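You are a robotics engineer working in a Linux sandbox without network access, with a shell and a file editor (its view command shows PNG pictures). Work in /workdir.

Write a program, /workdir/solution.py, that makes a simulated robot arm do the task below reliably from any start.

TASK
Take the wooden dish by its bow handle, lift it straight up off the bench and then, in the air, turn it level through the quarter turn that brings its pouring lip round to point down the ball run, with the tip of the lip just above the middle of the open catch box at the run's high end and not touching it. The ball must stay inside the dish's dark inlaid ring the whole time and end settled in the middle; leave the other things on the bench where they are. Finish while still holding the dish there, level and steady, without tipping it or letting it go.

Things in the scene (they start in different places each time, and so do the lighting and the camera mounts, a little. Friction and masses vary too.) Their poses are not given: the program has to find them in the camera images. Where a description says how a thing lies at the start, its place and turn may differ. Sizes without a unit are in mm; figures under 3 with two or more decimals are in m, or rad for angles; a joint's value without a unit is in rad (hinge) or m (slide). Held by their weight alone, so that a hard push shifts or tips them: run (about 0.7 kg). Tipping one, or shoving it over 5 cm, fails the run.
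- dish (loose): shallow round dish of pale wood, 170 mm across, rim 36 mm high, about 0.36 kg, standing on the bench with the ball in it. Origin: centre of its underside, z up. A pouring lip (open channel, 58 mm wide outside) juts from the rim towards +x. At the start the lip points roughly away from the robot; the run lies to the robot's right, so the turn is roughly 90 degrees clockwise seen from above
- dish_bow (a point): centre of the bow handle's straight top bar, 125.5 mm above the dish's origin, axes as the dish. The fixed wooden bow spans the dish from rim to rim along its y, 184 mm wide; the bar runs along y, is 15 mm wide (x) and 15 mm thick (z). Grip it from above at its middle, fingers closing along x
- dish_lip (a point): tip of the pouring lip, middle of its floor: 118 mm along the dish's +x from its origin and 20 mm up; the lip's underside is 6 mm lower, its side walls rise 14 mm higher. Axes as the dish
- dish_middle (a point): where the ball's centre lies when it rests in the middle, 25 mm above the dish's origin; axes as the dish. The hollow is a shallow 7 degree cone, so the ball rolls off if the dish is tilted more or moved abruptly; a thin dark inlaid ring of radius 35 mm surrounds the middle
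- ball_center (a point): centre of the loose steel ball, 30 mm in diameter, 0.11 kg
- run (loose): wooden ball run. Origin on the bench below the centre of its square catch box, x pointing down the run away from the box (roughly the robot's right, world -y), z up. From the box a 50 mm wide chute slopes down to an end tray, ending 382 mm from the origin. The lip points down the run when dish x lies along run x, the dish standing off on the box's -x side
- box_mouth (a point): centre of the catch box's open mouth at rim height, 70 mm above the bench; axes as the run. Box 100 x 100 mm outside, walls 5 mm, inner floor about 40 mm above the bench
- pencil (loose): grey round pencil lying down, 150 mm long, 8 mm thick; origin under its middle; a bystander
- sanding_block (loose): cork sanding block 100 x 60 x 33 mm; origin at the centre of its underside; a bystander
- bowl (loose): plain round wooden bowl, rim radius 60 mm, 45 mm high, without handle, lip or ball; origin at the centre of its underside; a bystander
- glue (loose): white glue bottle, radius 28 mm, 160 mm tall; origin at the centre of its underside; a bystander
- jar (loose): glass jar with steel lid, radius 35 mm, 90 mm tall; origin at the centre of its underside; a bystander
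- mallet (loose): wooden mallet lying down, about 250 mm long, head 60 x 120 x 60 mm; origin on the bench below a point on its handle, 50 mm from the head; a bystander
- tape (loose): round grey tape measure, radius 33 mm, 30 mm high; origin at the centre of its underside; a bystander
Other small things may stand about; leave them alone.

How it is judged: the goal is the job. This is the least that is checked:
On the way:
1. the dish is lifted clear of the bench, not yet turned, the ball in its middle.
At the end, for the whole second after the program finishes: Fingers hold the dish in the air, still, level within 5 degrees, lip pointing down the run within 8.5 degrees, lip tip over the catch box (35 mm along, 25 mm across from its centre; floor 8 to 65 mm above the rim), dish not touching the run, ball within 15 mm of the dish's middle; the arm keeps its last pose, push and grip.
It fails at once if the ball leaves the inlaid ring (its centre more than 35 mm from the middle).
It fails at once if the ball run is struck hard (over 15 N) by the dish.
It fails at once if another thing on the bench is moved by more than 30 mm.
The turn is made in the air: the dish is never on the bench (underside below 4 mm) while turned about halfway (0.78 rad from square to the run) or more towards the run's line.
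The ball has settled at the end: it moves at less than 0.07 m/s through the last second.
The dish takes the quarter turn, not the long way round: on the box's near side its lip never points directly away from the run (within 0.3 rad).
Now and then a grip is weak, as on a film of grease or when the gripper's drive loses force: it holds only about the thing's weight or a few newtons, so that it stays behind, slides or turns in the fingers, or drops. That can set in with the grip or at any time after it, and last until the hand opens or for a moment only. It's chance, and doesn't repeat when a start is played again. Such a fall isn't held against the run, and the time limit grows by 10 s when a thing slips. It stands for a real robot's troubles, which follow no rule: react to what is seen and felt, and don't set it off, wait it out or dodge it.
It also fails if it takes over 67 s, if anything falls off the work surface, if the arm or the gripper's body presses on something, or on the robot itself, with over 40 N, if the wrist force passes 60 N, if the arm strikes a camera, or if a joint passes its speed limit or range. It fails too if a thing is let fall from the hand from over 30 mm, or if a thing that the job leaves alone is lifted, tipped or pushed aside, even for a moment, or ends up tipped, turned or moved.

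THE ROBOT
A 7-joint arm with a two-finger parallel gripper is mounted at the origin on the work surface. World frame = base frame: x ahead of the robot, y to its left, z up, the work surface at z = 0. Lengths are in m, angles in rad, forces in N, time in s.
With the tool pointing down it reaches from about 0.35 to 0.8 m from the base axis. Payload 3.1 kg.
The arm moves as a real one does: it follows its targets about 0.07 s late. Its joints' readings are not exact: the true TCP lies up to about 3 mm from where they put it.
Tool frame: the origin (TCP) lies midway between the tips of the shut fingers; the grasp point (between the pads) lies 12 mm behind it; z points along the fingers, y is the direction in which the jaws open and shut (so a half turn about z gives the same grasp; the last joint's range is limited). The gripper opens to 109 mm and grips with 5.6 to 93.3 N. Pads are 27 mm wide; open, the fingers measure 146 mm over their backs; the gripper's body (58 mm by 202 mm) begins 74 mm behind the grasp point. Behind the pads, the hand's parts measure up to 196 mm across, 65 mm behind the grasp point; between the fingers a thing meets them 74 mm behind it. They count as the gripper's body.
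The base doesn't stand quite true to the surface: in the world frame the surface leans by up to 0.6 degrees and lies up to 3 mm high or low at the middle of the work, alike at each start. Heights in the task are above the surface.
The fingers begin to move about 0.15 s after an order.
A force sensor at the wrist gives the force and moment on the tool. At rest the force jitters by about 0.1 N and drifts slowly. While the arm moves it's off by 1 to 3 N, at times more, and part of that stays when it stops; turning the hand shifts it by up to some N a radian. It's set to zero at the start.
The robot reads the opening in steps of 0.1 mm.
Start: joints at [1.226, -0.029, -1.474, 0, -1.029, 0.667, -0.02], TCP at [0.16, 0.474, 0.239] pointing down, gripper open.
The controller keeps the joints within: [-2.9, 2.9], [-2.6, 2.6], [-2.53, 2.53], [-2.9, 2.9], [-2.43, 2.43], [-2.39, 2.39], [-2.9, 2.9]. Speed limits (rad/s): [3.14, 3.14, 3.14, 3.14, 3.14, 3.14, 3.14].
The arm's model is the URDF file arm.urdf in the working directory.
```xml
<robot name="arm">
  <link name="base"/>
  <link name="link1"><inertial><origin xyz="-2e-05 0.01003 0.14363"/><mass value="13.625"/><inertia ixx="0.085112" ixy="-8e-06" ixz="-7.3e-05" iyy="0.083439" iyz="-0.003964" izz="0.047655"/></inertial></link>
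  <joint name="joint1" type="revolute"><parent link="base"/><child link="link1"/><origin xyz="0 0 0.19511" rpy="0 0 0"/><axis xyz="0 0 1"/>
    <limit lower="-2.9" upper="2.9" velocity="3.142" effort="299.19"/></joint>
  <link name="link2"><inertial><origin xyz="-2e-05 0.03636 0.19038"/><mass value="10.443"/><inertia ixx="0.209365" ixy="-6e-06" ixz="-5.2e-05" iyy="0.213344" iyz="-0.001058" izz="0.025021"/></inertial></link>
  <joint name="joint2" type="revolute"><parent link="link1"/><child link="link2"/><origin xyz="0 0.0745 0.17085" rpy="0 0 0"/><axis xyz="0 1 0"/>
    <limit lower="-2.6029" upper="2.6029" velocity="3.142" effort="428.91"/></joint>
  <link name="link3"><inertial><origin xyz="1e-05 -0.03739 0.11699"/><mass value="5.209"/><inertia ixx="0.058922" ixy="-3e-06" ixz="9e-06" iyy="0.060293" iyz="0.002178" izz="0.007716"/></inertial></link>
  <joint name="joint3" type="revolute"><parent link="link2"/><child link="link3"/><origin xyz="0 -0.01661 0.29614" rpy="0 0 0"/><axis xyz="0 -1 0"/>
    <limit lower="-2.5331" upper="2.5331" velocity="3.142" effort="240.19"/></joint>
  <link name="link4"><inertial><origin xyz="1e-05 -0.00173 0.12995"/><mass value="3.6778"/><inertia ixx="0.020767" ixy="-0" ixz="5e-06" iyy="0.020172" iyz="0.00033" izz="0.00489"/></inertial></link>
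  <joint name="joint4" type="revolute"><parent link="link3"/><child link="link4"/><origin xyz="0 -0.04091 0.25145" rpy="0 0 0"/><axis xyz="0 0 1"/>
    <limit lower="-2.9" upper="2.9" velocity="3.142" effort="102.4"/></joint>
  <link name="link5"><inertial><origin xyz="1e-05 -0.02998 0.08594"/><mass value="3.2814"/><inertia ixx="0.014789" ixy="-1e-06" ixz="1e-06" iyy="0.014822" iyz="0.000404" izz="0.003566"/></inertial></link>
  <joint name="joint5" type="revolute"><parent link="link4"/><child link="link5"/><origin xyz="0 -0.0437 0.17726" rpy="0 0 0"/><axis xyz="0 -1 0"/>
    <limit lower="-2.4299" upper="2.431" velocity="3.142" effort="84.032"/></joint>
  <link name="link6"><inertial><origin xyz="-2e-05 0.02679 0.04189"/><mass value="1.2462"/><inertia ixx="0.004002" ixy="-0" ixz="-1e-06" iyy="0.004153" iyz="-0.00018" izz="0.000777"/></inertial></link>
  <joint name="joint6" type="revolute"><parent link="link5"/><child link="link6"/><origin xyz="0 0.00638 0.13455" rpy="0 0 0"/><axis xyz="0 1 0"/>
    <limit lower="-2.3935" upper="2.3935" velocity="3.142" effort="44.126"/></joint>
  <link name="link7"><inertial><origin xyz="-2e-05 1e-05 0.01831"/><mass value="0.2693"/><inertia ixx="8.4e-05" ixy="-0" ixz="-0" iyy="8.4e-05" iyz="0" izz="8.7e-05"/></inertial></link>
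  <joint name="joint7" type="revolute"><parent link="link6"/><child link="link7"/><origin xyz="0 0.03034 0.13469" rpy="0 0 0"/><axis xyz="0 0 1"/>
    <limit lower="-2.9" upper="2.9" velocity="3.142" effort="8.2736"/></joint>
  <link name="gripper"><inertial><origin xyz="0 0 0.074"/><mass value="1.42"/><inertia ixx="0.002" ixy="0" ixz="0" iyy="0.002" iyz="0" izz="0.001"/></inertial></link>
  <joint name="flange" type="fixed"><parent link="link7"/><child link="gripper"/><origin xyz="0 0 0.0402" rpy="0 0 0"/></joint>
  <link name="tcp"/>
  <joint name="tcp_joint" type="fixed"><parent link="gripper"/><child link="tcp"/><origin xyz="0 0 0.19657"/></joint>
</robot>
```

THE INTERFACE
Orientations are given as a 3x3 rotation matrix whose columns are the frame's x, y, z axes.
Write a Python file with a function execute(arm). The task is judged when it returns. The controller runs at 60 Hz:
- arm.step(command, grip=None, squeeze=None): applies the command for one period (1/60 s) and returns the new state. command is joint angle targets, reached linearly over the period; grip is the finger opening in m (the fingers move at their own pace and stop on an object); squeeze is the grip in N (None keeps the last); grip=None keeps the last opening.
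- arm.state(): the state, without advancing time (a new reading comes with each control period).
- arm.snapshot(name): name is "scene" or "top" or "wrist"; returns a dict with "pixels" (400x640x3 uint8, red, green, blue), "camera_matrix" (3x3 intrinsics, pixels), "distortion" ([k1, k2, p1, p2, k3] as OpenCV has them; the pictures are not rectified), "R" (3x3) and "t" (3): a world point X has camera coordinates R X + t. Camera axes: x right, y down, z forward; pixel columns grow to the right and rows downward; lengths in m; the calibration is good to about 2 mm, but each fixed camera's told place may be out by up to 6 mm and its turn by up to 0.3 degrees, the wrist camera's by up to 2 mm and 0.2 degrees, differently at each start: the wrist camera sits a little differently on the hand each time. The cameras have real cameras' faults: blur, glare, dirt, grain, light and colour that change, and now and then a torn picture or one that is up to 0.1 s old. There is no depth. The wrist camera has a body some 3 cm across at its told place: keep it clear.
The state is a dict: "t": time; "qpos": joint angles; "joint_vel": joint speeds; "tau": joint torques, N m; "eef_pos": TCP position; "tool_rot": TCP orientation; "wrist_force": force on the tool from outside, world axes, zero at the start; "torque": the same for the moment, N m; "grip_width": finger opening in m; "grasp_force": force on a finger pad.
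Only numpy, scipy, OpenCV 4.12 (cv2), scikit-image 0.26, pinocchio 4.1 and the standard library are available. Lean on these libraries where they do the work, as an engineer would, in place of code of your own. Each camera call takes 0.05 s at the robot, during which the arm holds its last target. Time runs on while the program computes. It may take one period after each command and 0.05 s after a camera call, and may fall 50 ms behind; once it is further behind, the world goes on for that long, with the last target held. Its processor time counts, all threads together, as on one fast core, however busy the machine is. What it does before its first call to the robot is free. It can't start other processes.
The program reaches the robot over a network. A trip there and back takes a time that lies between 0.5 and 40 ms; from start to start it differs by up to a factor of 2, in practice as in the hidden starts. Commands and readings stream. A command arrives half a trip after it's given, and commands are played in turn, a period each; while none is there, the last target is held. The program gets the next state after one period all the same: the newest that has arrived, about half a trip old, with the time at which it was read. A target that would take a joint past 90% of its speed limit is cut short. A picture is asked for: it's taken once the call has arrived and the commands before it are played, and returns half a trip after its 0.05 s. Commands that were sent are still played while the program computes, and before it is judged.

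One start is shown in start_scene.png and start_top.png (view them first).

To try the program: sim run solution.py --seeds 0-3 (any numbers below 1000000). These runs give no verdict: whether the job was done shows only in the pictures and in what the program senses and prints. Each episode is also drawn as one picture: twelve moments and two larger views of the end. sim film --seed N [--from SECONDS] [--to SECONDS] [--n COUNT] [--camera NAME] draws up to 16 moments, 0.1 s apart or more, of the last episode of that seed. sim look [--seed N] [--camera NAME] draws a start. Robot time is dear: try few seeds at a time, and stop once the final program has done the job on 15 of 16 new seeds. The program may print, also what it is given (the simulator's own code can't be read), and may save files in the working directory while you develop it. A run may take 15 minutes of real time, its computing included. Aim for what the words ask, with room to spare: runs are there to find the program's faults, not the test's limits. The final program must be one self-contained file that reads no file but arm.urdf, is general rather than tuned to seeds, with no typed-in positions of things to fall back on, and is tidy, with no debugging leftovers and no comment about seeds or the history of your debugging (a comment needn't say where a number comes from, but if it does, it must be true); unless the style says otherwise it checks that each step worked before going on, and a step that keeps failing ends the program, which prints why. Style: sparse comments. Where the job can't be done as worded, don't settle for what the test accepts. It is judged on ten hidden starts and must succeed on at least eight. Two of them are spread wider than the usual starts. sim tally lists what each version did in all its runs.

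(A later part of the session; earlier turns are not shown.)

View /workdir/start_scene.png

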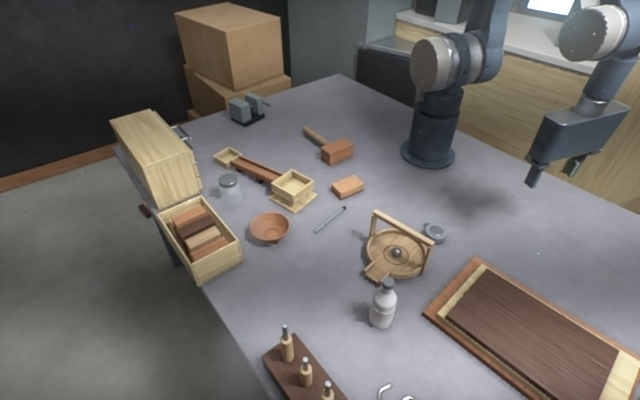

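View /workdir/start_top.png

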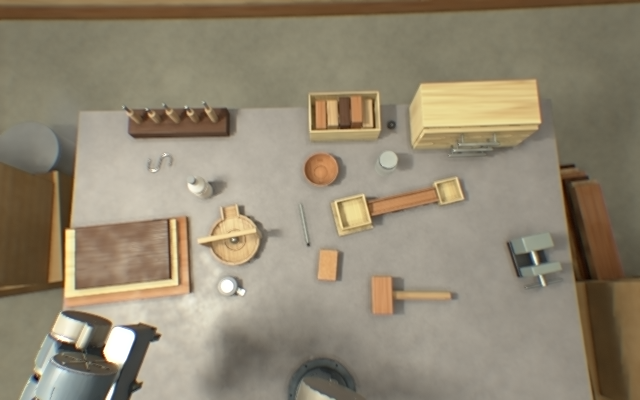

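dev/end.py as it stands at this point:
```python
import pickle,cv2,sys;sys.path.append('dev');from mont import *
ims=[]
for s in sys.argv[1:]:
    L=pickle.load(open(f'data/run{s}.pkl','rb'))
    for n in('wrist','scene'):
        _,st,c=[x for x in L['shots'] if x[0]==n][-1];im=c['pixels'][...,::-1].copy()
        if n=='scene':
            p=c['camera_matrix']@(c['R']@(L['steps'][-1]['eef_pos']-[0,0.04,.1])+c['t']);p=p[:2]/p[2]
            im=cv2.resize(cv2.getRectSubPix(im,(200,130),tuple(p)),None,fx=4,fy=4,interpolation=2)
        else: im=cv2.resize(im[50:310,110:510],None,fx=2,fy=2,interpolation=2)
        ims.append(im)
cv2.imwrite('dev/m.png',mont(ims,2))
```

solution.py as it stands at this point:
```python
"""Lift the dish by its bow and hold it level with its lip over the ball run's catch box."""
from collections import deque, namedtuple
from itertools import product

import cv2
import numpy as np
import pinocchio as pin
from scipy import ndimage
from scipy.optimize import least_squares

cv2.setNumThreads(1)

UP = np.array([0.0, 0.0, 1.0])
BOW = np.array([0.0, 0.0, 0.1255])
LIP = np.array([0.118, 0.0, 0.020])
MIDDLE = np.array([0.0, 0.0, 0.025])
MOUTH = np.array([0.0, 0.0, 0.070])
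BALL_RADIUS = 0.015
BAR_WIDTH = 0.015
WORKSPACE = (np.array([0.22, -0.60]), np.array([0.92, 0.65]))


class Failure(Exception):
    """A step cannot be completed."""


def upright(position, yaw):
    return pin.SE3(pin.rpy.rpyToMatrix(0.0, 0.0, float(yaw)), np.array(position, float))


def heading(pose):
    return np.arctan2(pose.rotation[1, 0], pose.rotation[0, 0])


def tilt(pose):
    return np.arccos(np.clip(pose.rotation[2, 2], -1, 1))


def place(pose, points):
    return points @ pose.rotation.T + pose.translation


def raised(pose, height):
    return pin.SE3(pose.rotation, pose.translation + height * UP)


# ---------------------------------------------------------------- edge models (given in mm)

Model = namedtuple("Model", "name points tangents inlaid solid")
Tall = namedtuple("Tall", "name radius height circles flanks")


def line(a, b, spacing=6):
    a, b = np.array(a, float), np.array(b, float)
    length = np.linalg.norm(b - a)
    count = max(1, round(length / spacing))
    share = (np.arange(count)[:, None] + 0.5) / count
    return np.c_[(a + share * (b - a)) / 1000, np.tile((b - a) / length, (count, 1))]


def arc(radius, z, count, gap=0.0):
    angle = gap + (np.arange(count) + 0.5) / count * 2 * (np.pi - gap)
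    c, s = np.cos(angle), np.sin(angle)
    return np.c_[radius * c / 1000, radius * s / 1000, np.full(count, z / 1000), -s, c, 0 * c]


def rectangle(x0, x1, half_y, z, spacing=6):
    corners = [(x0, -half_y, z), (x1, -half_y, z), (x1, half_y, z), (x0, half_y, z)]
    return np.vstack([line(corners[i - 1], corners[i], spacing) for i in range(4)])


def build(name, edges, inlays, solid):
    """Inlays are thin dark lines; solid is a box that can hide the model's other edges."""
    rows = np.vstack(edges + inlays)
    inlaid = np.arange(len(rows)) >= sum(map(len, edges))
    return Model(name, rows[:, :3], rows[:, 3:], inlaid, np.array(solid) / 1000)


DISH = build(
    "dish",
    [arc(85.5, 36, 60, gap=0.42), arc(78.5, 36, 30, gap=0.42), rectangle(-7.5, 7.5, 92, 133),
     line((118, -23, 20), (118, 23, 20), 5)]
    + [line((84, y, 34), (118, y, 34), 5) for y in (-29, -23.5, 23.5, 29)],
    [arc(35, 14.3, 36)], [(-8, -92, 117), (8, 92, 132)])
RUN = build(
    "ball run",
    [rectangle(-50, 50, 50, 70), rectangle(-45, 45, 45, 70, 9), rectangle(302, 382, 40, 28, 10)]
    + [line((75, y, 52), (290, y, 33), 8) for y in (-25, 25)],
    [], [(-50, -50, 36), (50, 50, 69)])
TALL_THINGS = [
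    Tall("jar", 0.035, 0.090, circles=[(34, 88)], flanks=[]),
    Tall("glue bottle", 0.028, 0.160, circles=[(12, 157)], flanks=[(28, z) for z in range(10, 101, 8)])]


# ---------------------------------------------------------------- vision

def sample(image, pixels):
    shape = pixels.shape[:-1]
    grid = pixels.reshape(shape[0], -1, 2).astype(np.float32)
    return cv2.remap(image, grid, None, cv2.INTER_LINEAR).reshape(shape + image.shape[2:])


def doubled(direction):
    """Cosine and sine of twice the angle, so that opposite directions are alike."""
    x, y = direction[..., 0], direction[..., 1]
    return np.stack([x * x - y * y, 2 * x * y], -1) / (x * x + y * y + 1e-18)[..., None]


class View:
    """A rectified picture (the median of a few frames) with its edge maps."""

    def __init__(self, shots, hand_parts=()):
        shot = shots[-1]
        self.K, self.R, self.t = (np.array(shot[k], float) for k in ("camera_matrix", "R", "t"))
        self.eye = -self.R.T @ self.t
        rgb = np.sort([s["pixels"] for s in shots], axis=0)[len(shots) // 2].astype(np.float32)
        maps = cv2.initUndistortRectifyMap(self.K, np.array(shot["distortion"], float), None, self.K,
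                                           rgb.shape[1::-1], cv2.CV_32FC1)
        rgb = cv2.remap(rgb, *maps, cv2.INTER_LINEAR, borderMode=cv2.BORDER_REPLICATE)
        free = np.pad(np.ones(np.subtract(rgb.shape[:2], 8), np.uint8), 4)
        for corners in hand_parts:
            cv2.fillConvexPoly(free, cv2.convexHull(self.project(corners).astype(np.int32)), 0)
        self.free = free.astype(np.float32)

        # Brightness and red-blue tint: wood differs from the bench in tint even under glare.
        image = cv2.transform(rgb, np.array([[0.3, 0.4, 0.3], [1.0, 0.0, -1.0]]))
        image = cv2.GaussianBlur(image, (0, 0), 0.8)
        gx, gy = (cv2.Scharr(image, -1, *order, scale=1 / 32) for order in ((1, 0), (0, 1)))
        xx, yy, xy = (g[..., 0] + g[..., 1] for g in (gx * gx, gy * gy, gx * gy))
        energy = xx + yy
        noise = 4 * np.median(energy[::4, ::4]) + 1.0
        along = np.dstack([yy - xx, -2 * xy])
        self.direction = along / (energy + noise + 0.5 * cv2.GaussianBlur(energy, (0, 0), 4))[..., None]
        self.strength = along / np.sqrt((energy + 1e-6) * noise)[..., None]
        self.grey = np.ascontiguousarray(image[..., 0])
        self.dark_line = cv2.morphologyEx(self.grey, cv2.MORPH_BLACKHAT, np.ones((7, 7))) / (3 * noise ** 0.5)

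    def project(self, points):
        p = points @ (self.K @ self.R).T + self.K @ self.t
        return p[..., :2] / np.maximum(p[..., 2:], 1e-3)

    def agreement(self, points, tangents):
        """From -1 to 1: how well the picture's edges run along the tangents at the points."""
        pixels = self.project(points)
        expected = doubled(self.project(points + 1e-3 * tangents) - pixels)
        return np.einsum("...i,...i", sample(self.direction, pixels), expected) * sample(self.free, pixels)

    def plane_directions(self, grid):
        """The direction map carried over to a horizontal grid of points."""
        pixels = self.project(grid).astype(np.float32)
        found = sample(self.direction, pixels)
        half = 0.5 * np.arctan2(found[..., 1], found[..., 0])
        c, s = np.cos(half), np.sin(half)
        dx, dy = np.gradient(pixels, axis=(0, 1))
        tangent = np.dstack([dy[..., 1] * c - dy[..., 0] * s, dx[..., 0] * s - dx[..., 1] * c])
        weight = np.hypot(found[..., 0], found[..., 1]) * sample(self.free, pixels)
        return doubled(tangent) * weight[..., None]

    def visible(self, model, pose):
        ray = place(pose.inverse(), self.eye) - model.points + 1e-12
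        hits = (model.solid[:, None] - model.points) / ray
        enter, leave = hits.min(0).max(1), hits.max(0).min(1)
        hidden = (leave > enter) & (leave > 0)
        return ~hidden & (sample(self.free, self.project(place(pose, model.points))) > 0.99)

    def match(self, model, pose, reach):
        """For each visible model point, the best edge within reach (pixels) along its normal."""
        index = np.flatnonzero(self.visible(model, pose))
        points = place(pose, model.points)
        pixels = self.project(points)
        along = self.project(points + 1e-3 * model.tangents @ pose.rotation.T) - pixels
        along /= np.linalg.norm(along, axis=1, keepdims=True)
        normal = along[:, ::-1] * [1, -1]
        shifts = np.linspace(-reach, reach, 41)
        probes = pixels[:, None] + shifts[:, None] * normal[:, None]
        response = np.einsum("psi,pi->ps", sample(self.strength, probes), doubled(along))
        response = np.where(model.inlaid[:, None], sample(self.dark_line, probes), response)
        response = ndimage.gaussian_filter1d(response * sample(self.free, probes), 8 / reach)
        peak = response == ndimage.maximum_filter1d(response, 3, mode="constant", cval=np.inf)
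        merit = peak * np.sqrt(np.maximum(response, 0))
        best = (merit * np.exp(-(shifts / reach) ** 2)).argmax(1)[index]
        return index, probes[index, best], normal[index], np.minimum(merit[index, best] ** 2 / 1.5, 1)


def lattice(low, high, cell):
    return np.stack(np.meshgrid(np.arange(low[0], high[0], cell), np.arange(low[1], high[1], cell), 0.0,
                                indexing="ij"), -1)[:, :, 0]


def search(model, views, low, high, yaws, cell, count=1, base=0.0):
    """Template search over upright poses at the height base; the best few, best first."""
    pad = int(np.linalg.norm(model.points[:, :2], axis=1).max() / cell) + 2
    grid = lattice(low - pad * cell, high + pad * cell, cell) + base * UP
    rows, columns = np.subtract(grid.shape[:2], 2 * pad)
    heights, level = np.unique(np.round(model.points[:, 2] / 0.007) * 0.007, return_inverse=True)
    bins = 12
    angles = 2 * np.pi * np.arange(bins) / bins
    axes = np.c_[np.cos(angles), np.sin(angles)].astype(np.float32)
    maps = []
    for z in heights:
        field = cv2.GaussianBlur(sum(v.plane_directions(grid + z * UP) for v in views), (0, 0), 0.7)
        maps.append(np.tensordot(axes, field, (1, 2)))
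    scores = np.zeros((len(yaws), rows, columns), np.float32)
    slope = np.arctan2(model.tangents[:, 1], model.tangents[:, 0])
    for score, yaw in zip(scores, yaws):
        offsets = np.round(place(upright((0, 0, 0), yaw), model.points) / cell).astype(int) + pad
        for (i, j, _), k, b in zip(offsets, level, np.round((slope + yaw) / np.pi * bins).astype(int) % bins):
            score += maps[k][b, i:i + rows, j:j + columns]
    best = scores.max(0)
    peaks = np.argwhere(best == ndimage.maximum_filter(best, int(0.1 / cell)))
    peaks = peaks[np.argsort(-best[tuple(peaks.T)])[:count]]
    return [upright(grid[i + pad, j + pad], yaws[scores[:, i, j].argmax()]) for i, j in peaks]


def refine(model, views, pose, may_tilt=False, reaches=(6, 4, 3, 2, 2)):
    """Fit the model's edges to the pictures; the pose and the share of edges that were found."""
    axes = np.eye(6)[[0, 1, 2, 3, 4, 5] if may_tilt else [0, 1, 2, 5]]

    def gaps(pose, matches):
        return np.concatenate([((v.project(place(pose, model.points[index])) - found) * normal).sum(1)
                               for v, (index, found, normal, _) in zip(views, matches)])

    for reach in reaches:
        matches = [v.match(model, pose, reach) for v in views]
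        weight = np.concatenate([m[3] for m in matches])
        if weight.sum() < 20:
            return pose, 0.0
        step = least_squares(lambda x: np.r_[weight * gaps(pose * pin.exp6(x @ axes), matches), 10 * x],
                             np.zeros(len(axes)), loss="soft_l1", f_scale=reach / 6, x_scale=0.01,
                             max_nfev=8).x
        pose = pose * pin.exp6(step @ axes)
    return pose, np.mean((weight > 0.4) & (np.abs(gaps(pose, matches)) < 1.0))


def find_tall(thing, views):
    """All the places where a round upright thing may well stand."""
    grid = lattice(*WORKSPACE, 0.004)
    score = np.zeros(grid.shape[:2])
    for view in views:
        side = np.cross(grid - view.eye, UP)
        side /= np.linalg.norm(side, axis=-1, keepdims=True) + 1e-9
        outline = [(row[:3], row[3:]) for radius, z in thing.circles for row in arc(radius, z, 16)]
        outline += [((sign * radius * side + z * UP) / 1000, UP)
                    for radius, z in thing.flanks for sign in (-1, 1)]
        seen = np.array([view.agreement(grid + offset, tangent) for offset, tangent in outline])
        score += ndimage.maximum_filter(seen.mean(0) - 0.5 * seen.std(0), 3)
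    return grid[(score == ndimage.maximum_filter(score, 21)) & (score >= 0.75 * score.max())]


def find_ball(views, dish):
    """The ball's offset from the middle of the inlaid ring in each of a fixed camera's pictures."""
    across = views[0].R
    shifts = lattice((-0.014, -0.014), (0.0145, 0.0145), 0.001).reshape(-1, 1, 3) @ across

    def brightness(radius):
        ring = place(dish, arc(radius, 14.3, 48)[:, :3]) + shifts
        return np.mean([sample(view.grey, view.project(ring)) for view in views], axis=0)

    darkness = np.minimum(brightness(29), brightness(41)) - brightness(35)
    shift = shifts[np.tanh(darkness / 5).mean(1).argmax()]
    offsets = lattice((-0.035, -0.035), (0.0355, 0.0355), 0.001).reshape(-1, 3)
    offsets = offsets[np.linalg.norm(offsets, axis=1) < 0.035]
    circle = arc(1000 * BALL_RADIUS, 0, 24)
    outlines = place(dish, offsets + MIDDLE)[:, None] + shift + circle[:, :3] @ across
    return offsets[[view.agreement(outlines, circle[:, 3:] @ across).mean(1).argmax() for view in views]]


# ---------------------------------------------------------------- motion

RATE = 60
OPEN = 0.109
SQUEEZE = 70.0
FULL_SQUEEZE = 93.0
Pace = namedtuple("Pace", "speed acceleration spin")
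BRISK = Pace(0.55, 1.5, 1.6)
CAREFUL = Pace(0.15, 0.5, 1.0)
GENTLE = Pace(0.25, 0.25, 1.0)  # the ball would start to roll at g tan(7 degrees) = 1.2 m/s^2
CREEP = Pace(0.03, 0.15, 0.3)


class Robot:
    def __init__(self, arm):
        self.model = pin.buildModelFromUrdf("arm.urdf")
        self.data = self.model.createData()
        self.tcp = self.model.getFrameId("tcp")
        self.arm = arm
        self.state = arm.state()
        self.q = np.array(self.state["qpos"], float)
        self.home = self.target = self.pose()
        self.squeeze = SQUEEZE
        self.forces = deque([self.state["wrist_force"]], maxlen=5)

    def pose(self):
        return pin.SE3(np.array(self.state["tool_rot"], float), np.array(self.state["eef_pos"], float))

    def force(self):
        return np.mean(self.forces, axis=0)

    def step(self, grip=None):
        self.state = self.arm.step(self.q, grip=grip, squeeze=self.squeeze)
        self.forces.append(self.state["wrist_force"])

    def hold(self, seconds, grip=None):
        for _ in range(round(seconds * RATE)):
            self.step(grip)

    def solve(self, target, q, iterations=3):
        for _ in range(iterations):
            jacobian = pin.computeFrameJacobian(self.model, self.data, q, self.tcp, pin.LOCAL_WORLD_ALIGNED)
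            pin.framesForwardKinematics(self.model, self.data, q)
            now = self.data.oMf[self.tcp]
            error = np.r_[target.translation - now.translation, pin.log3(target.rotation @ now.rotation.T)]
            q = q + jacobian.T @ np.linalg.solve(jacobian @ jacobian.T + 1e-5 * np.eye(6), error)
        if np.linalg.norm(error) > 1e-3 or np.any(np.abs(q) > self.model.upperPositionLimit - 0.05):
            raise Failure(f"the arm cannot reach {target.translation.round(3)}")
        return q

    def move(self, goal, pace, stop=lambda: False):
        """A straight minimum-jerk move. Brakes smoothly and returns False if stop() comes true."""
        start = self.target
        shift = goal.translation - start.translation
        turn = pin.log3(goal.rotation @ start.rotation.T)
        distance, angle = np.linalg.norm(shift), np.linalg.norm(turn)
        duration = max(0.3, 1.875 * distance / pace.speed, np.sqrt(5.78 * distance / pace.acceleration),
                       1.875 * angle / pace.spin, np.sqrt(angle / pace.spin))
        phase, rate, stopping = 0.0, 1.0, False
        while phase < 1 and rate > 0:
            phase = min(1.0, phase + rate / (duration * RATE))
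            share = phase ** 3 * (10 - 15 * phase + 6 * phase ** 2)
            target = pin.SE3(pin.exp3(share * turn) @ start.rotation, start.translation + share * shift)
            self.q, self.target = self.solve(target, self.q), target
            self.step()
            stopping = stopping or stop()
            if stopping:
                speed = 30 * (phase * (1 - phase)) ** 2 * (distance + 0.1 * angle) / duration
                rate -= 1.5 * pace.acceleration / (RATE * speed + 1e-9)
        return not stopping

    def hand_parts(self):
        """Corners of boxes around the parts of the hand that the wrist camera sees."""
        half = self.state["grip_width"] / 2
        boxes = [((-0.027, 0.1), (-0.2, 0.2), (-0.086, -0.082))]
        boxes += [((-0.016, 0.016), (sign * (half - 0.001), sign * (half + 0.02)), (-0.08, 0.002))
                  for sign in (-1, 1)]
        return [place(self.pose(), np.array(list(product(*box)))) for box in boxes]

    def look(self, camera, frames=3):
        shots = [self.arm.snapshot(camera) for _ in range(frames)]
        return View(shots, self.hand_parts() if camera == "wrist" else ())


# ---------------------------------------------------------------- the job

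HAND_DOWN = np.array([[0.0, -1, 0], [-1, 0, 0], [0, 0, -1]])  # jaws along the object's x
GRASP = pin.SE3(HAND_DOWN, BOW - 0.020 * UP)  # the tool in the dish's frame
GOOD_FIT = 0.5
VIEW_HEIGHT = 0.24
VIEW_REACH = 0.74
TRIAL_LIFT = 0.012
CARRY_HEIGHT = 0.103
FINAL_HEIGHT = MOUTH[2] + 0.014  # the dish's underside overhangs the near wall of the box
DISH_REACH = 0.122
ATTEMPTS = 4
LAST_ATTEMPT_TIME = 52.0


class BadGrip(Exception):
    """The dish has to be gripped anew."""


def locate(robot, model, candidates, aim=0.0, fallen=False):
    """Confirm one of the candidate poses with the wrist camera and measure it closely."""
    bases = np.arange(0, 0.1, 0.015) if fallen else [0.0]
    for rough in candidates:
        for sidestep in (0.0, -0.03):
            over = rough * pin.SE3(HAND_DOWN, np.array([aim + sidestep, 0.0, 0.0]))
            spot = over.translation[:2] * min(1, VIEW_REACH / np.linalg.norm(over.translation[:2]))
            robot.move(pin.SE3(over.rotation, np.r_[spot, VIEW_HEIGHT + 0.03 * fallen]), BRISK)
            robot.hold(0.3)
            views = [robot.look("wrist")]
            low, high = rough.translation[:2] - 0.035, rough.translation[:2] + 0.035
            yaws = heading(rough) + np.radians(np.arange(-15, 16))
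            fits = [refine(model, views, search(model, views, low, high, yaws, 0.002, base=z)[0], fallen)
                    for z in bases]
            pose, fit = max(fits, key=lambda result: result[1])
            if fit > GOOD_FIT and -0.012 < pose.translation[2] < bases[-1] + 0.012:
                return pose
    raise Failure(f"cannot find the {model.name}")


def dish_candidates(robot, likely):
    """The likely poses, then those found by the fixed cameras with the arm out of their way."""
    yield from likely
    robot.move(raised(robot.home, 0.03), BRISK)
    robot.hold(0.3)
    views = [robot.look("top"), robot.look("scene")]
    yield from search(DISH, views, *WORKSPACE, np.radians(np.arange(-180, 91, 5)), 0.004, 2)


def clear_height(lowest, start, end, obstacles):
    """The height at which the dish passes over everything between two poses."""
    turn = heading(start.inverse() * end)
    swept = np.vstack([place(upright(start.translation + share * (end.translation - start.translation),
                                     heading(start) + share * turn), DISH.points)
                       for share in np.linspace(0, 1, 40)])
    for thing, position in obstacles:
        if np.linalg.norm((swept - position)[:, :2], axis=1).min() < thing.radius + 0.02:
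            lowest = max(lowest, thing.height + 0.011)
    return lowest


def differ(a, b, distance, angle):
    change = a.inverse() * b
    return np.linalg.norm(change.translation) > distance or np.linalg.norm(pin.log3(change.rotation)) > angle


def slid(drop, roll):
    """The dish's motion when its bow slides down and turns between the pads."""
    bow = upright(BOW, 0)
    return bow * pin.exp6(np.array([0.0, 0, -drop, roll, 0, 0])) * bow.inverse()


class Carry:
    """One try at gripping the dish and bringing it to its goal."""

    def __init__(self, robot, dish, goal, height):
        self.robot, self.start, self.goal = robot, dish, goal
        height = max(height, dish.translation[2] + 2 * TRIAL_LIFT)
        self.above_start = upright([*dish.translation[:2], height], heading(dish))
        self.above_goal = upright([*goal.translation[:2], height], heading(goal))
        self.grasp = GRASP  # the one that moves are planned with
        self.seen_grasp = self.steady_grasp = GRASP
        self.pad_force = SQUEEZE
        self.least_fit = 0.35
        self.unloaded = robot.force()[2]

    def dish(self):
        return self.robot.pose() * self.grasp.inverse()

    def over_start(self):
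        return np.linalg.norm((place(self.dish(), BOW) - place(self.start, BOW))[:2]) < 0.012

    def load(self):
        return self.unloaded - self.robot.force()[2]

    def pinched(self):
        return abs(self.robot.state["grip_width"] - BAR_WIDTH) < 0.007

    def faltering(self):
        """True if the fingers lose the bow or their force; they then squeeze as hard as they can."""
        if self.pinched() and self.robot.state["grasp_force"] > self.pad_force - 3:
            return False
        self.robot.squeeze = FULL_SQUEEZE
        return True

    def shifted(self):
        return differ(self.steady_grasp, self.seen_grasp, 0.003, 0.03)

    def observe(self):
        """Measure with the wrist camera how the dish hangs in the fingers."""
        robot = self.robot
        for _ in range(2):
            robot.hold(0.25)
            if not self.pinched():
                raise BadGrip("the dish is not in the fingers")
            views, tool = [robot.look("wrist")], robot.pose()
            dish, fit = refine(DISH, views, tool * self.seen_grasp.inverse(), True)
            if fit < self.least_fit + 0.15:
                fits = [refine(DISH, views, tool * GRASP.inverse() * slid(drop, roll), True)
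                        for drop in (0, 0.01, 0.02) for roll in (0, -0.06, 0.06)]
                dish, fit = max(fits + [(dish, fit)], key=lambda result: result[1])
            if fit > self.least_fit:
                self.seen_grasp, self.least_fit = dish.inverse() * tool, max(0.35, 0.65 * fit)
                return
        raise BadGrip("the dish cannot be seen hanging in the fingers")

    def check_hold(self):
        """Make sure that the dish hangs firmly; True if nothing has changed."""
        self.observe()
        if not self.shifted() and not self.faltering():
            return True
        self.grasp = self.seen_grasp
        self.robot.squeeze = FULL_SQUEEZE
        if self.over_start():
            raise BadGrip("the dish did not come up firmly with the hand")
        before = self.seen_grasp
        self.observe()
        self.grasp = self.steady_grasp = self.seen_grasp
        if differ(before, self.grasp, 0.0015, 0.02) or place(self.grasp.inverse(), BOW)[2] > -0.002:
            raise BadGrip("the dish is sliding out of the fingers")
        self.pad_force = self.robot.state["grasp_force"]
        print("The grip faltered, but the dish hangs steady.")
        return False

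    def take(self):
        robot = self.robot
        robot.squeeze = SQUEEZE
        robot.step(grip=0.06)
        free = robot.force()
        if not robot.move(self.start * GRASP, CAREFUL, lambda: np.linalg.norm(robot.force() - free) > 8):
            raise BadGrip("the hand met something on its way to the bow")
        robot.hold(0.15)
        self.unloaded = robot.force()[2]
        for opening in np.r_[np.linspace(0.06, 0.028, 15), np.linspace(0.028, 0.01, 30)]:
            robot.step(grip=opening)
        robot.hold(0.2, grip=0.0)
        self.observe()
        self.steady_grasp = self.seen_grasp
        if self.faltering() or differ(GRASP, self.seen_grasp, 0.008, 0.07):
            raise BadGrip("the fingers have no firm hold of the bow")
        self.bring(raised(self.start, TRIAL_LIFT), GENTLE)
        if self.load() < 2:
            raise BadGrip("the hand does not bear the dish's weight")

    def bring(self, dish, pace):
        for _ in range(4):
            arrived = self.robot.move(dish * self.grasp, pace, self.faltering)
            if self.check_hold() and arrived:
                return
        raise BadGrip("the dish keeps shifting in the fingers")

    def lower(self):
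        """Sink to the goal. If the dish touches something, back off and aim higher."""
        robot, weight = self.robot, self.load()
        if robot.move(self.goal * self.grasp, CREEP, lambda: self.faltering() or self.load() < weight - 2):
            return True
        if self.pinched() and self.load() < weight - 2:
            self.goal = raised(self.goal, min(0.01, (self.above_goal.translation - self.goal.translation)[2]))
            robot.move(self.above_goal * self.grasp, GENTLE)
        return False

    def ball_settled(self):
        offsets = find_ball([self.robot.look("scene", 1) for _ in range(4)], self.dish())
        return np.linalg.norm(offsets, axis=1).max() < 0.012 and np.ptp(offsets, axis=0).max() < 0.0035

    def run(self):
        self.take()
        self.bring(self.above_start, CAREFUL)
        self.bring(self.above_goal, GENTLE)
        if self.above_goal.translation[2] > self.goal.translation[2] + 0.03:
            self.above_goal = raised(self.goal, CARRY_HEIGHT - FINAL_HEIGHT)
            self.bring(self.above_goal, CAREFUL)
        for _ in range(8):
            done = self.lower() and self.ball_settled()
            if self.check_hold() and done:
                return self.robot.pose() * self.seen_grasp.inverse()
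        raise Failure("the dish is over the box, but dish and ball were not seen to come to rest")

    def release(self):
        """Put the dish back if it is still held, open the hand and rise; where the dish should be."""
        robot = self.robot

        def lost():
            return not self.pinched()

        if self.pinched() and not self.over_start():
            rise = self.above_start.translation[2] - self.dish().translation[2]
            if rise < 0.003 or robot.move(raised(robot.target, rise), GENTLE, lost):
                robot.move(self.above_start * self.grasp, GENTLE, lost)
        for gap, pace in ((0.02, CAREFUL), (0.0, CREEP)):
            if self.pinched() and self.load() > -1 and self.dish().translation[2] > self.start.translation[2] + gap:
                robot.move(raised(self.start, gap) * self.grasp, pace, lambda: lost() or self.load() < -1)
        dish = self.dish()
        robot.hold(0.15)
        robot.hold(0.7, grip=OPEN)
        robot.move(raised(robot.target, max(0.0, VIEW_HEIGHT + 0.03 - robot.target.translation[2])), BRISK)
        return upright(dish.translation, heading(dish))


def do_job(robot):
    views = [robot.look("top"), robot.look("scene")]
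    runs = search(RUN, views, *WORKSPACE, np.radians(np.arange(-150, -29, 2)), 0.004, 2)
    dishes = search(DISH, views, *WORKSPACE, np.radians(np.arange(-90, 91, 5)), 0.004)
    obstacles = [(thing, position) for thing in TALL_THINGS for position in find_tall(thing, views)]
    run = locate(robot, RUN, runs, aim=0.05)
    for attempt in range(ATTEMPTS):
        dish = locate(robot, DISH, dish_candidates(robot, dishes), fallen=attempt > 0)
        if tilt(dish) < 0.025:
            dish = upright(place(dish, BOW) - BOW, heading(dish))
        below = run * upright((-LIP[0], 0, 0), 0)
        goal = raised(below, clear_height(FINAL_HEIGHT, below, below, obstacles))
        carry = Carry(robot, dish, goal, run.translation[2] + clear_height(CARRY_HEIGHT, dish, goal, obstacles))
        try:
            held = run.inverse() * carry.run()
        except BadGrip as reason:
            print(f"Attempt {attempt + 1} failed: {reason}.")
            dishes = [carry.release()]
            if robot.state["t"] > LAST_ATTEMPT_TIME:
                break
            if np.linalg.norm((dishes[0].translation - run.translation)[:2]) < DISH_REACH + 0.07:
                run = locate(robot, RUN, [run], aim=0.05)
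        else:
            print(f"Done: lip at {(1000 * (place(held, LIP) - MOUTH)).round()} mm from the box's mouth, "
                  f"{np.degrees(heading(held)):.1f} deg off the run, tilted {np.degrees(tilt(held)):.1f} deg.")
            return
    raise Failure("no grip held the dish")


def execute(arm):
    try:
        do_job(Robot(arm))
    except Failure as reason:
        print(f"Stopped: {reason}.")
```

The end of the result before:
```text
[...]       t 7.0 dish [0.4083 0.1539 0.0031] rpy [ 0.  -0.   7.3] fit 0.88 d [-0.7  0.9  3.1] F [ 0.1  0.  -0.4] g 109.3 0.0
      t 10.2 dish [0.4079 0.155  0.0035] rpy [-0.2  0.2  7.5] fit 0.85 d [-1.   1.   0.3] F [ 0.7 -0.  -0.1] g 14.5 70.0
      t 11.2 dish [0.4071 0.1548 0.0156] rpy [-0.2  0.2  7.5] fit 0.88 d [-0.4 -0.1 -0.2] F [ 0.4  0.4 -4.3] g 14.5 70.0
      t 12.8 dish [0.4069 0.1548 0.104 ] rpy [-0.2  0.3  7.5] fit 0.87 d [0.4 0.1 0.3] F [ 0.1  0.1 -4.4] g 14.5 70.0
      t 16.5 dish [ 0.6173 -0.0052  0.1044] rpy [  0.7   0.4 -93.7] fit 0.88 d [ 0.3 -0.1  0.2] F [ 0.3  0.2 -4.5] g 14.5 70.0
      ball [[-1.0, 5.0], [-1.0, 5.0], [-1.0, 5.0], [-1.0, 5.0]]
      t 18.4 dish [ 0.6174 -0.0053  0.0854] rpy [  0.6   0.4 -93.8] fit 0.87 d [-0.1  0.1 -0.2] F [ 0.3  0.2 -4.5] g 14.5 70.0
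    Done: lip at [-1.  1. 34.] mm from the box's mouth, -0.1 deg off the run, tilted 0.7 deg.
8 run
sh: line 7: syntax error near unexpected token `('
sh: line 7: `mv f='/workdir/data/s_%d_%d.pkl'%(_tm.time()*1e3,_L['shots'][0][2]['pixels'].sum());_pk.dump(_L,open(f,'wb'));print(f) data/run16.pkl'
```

```bash
cd /workdir; ls -la data | grep s_; f=$(grep -o '/workdir/data/s_[0-9_]*.pkl' dev/o.txt | tail -1); mv $f data/run17.pkl; rm -f data/s_*; ls data | grep run; python3 dev/end.py 11 12 15
```

View /workdir/dev/m.png

```text
-rw-r--r-- 1 agent agent 24362078 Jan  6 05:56 s_1799214961547_115417356.pkl
-rw-r--r-- 1 agent agent 67108864 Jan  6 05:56 s_1799214998724_119524408.pkl
run0.pkl
run1.pkl
run10.pkl
run11.pkl
run12.pkl
run13.pkl
run14.pkl
run15.pkl
run17.pkl
run2.pkl
run3.pkl
run4.pkl
run5.pkl
run6.pkl
run7.pkl
run8.pkl
run9.pkl
```

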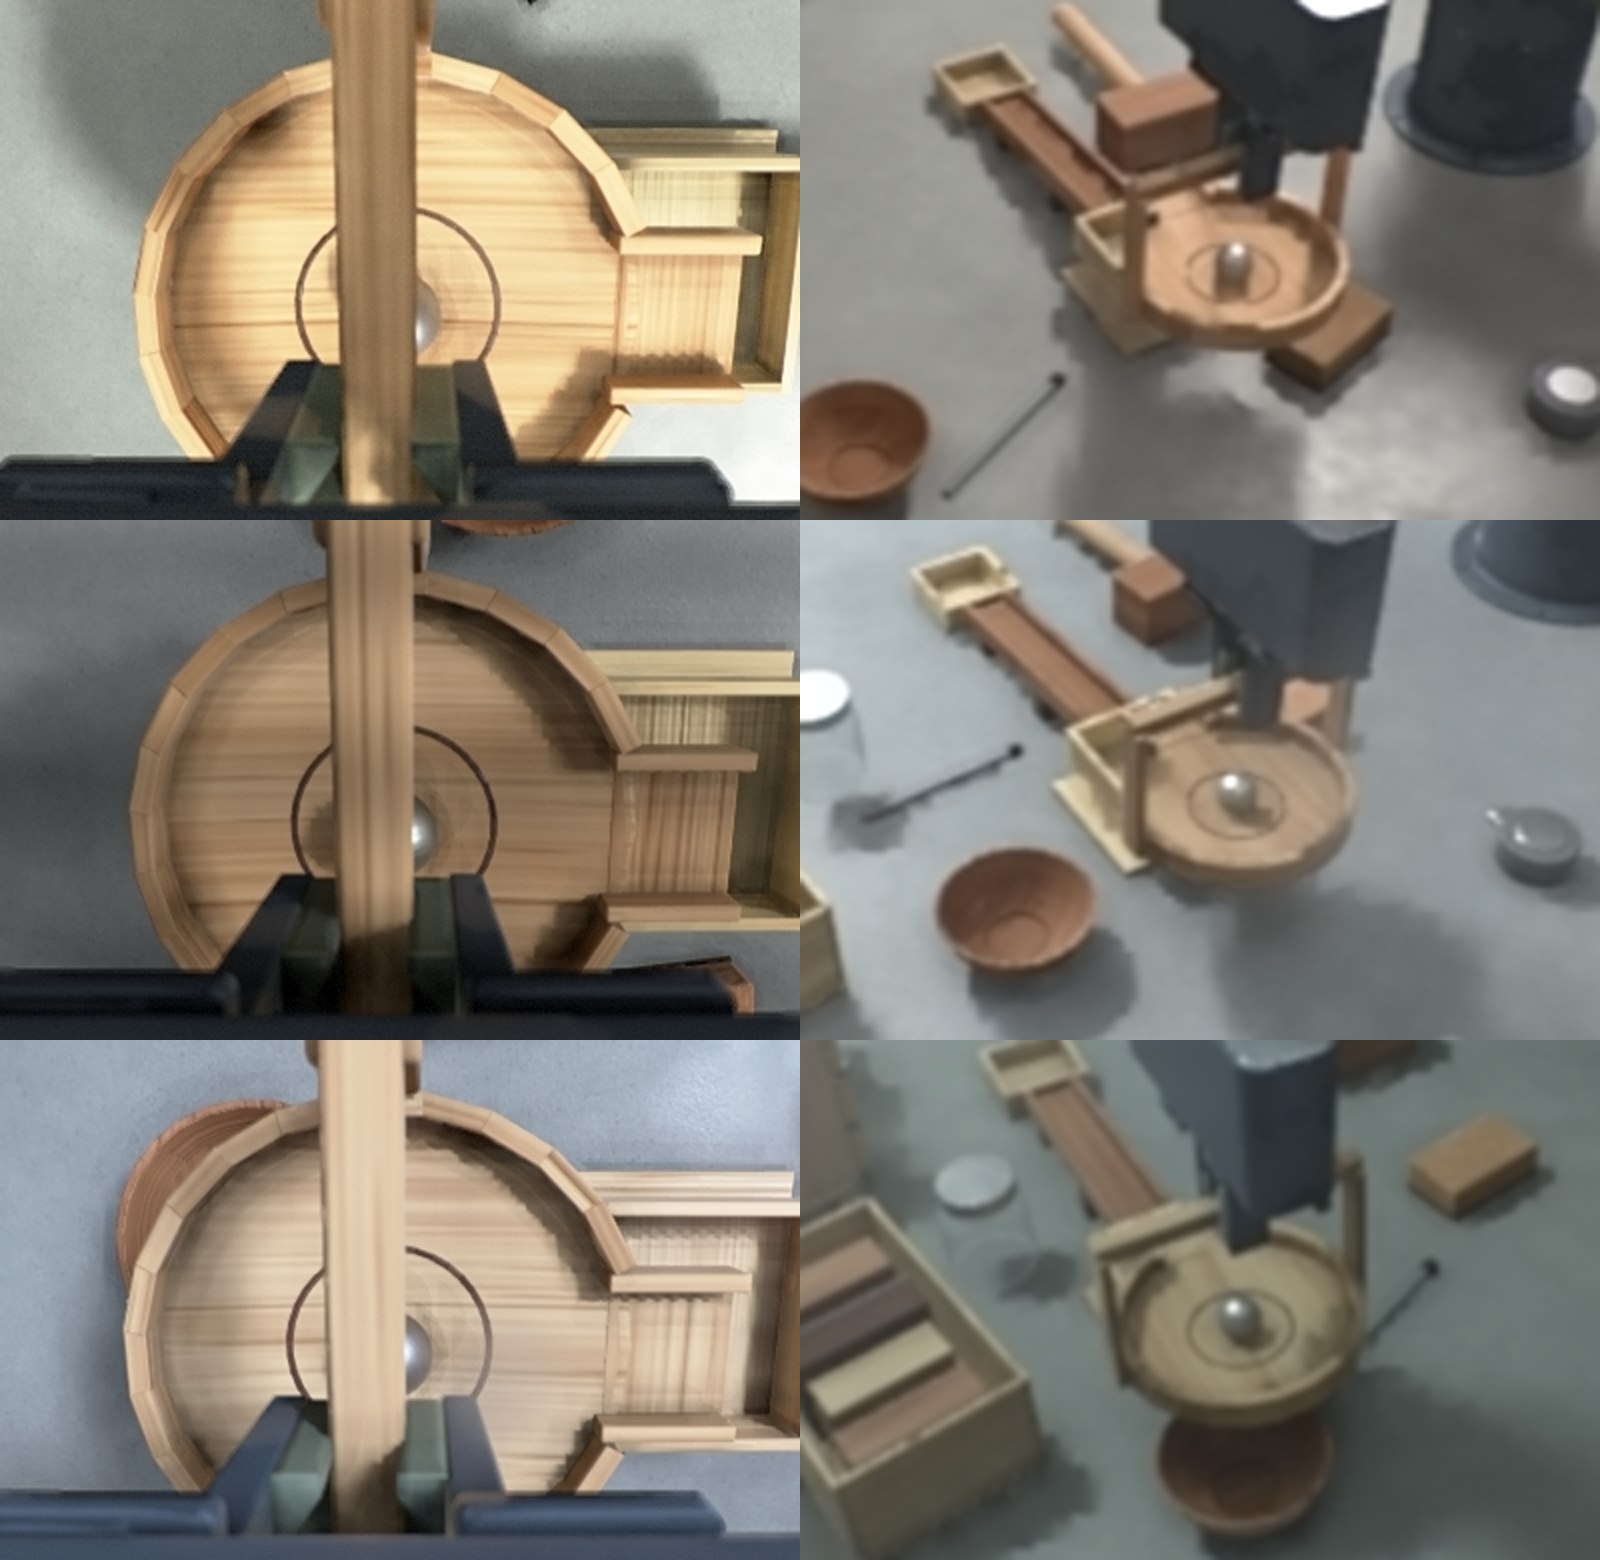

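```bash
cd /workdir; cat > dev/tr.py <<'E'
import sys,pickle,glob;sys.path[:0]=['.','dev']
import solution as S
from solution import *
np.set_printoptions(precision=1,suppress=True,linewidth=200)
def mk(e,sp):
  return build("dish",[arc(85.5,36,60,gap=.42),arc(78.5,36,30,gap=.42),line((118,-23,20),(118,23,20),5)]+[line((84,y,34),(118,y,34),5) for y in(-29,-23.5,23.5,29)]
   +[line((x,-92,132),(x,92,132),7) for x in(-7.5,7.5)]+[line((-6,y,132),(6,y,132),sp) for y in(-e,e)],[arc(35,14.3,36)],[(-8,-92,117),(8,92,131)])
Ms=[DISH,mk(92,1.2),mk(92,.8)]
class R: pose=Robot.pose;hand_parts=Robot.hand_parts
for f in sorted(glob.glob('data/run*')):
    L=pickle.load(open(f,'rb'));w=[x for x in L['shots'] if x[0]=='wrist' and x[1]['grip_width']<.02];out=[]
    for i in range(0,min(len(w),18),3):
        r=R();r.state=w[i][1];v=View([x[2] for x in w[i:i+3]],r.hand_parts());P=r.pose()*GRASP.inverse()
        o=[]
        for M in Ms:
            p,q=refine(M,[v],P,True);p,q=refine(M,[v],p,True);o.append((np.degrees(pin.log3((P.inverse()*p).rotation))[0],q))
        out.append(o)
    out=np.array(out);print(f[8:-4],*out[...,0].T,(out[...,1].min(0)*100).round())
E
cat > dev/tb2.py <<'E'
import sys,pickle,glob,inspect;sys.path[:0]=['.','dev']
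import solution as S
from solution import *
src=inspect.getsource(find_ball).replace("return offsets[[view.agreement(outlines, circle[:, 3:] @ across).mean(1).argmax() for view in views]]","return offsets,outlines,circle,views[-1].agreement(outlines, circle[:, 3:] @ across)")
exec(src)
for f in sorted(glob.glob('data/run*')):
    L=pickle.load(open(f,'rb'));c=[x[2] for x in L['shots'] if x[0]=='scene'][3:][-4:]
    dish=pin.SE3(L['steps'][-1]['tool_rot'],L['steps'][-1]['eef_pos'])*GRASP.inverse()
    V=[View([x]) for x in c];o,ol,ci,a=find_ball(V,dish);far=np.linalg.norm(o,axis=1)>.012;r=[]
    for s in (a.mean(1),a[:,ci[:,1]<.011].mean(1),a[:,ci[:,1]<.007].mean(1),a[:,ci[:,1]<.003].mean(1)):
        r.append('%s %.2f'%((o[s.argmax()][:2]*1e3).round().astype(int),s[far].max()/s[~far].max()))
    print(f[8:-4],*r,sep='\t')
E
export OMP_NUM_THREADS=1 OPENBLAS_NUM_THREADS=1; python3 dev/tr.py; python3 dev/tb2.py
```

```text
0 [-0.3 -0.1 -0.2] [-0.5 -0.3 -0.3] [-0.4 -0.3 -0.4] [79. 79. 81.]
1 [-0.2  0.8  0.6] [1.8 0.5 0.4] [1.8 0.4 0.4] [82. 86. 83.]
10 [-0.1 -0.1 -0.2 -0.1 -0.2] [-0.2 -0.3 -0.3 -0.3 -0.3] [-0.2 -0.3 -0.3 -0.3 -0.3] [89. 82. 80.]
11 [0.5 0.4 0.4 1.7 0.6 0.6] [-0.4 -0.6 -0.5 -0.5 -0.6 -0.6] [-0.5 -0.6 -0.5 -0.5 -0.6 -0.6] [90. 84. 85.]
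12 [ 0.5  0.4 -0.4  1.9  2.1  2. ] [ 0.4 -0.4 -0.6  1.7  1.5 -0.5] [ 0.4 -0.4 -0.6  1.7  1.6  1.4] [82. 78. 74.]
13 [-0.1 -0.3 -0.1  0.1  0. ] [-0.3 -0.4 -0.2 -0.1 -0.1] [-0.3 -0.4 -0.2 -0.1 -0.1] [72. 73. 74.]
14 [ 0.   0.  -0.  -0.1 -0.1] [-0.1 -0.2 -0.2 -0.2 -0.2] [-0.1 -0.2 -0.2 -0.2 -0.3] [86. 90. 91.]
15 [ 0.5  0.5  0.5  1.5 -0.5] [ 0.3  0.2  0.3  1.  -0.6] [ 0.3  0.2  0.3  1.  -0.6] [85. 81. 78.]
17 [-0.2 -0.2 -0.2  0.7  0.6] [-0.2 -0.2 -0.3  0.4  0.4] [-0.3 -0.2 -0.3  0.4  0.4] [85. 87. 86.]
2 [-0.4 -0.2 -0.3] [-0.5 -0.4 -0.4] [-0.5 -0.4 -0.4] [88. 85. 86.]
3 [-0.2 -1.  -1.1 -1.1 -1.1] [-0.3 -1.2 -1.2 -1.2 -1.2] [-0.3 -1.2 -1.2 -1.2 -1.2] [79. 84. 86.]
4 [-0.2 -0.1 -0.1 -0.1  0.6  0.6] [-0.3 -0.2 -0.2 -0.2  0.3  0.3] [-0.3 -0.2 -0.2 -0.2  0.3  0.3] [78. 78. 78.]
5 [-0.4 -0.4 -0.4  0.5 -0.4] [-0.5 -0.6 -0.5 -0.4 -0.5] [-0.5 -0.6 -0.5  0.3 -0.5] [83. 83. 84.]
6 [-0.2 -0.1 -0.2  0.6  0.6  0.6] [-0.3 -0.3 -0.3  0.4  0.4  0.4] [-0.3 -0.3 -0.3 -0.5  0.4  0.4] [81. 81. 81.]
7 [-0.1 -0.2 -0.2  1.7  0.7] [-0.3 -0.3 -0.3  0.7  0.6] [-0.3 -0.3 -0.3  0.8  0.7] [85. 79. 77.]
8 [ 0.7  0.7  0.6 -0.3 -0.3 -0.3] [ 0.4  0.3  0.3 -0.5 -0.5 -0.5] [ 0.4  0.3  0.3 -0.5 -0.5 -0.5] [83. 85. 87.]
9 [-0.1 -0.3 -0.3  0.5  0.5] [-0.2 -0.4 -0.4  0.3  0.1] [-0.1 -0.4 -0.4  0.3  0.1] [74. 77. 77.]
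0	[0 1] 0.75	[2 1] 0.96	[3 2] 0.90	[3 2] 0.88
1	[-1  1] 0.55	[-1  1] 0.59	[0 0] 0.62	[0 0] 0.61
10	[-5  3] 0.61	[-5  3] 0.62	[-6  3] 0.62	[-6  3] 0.67
11	[-18  12] 1.31	[-18  12] 1.02	[ 2 -2] 0.92	[ 3 -2] 0.88
12	[0 2] 0.77	[0 2] 0.67	[ 3 -3] 0.67	[ 3 -3] 0.66
13	[-2  1] 0.52	[ 0 -1] 0.56	[ 1 -1] 0.60	[ 1 -1] 0.62
14	[-2  3] 0.50	[-2  3] 0.52	[-2  3] 0.61	[ 1 -2] 0.62
15	[-3  1] 0.99	[-2  1] 0.78	[0 0] 0.74	[0 0] 0.72
17	[-1  5] 0.53	[-1  5] 0.55	[-2  5] 0.53	[ 3 -2] 0.61
2	[0 1] 0.67	[0 0] 0.75	[1 0] 0.73	[1 0] 0.68
3	[0 0] 0.49	[0 0] 0.56	[0 0] 0.58	[ 0 -1] 0.58
4	[0 0] 0.74	[ 1 -1] 0.84	[ 1 -1] 0.83	[ 2 -1] 0.83
5	[ 1 -1] 0.51	[ 1 -1] 0.58	[ 1 -2] 0.62	[ 4 -3] 0.60
6	[ 4 -2] 0.91	[ 4 -2] 0.87	[ 4 -2] 0.79	[ 4 -2] 0.72
7	[-4  0] 0.64	[-6  1] 0.68	[-6  1] 0.75	[-5  1] 0.89
8	[-2  4] 0.93	[-5  6] 0.95	[-5  7] 0.98	[-6  6] 0.99
9	[-2  3] 0.69	[-2  3] 0.78	[-2  3] 0.80	[ 4 -4] 0.76
```

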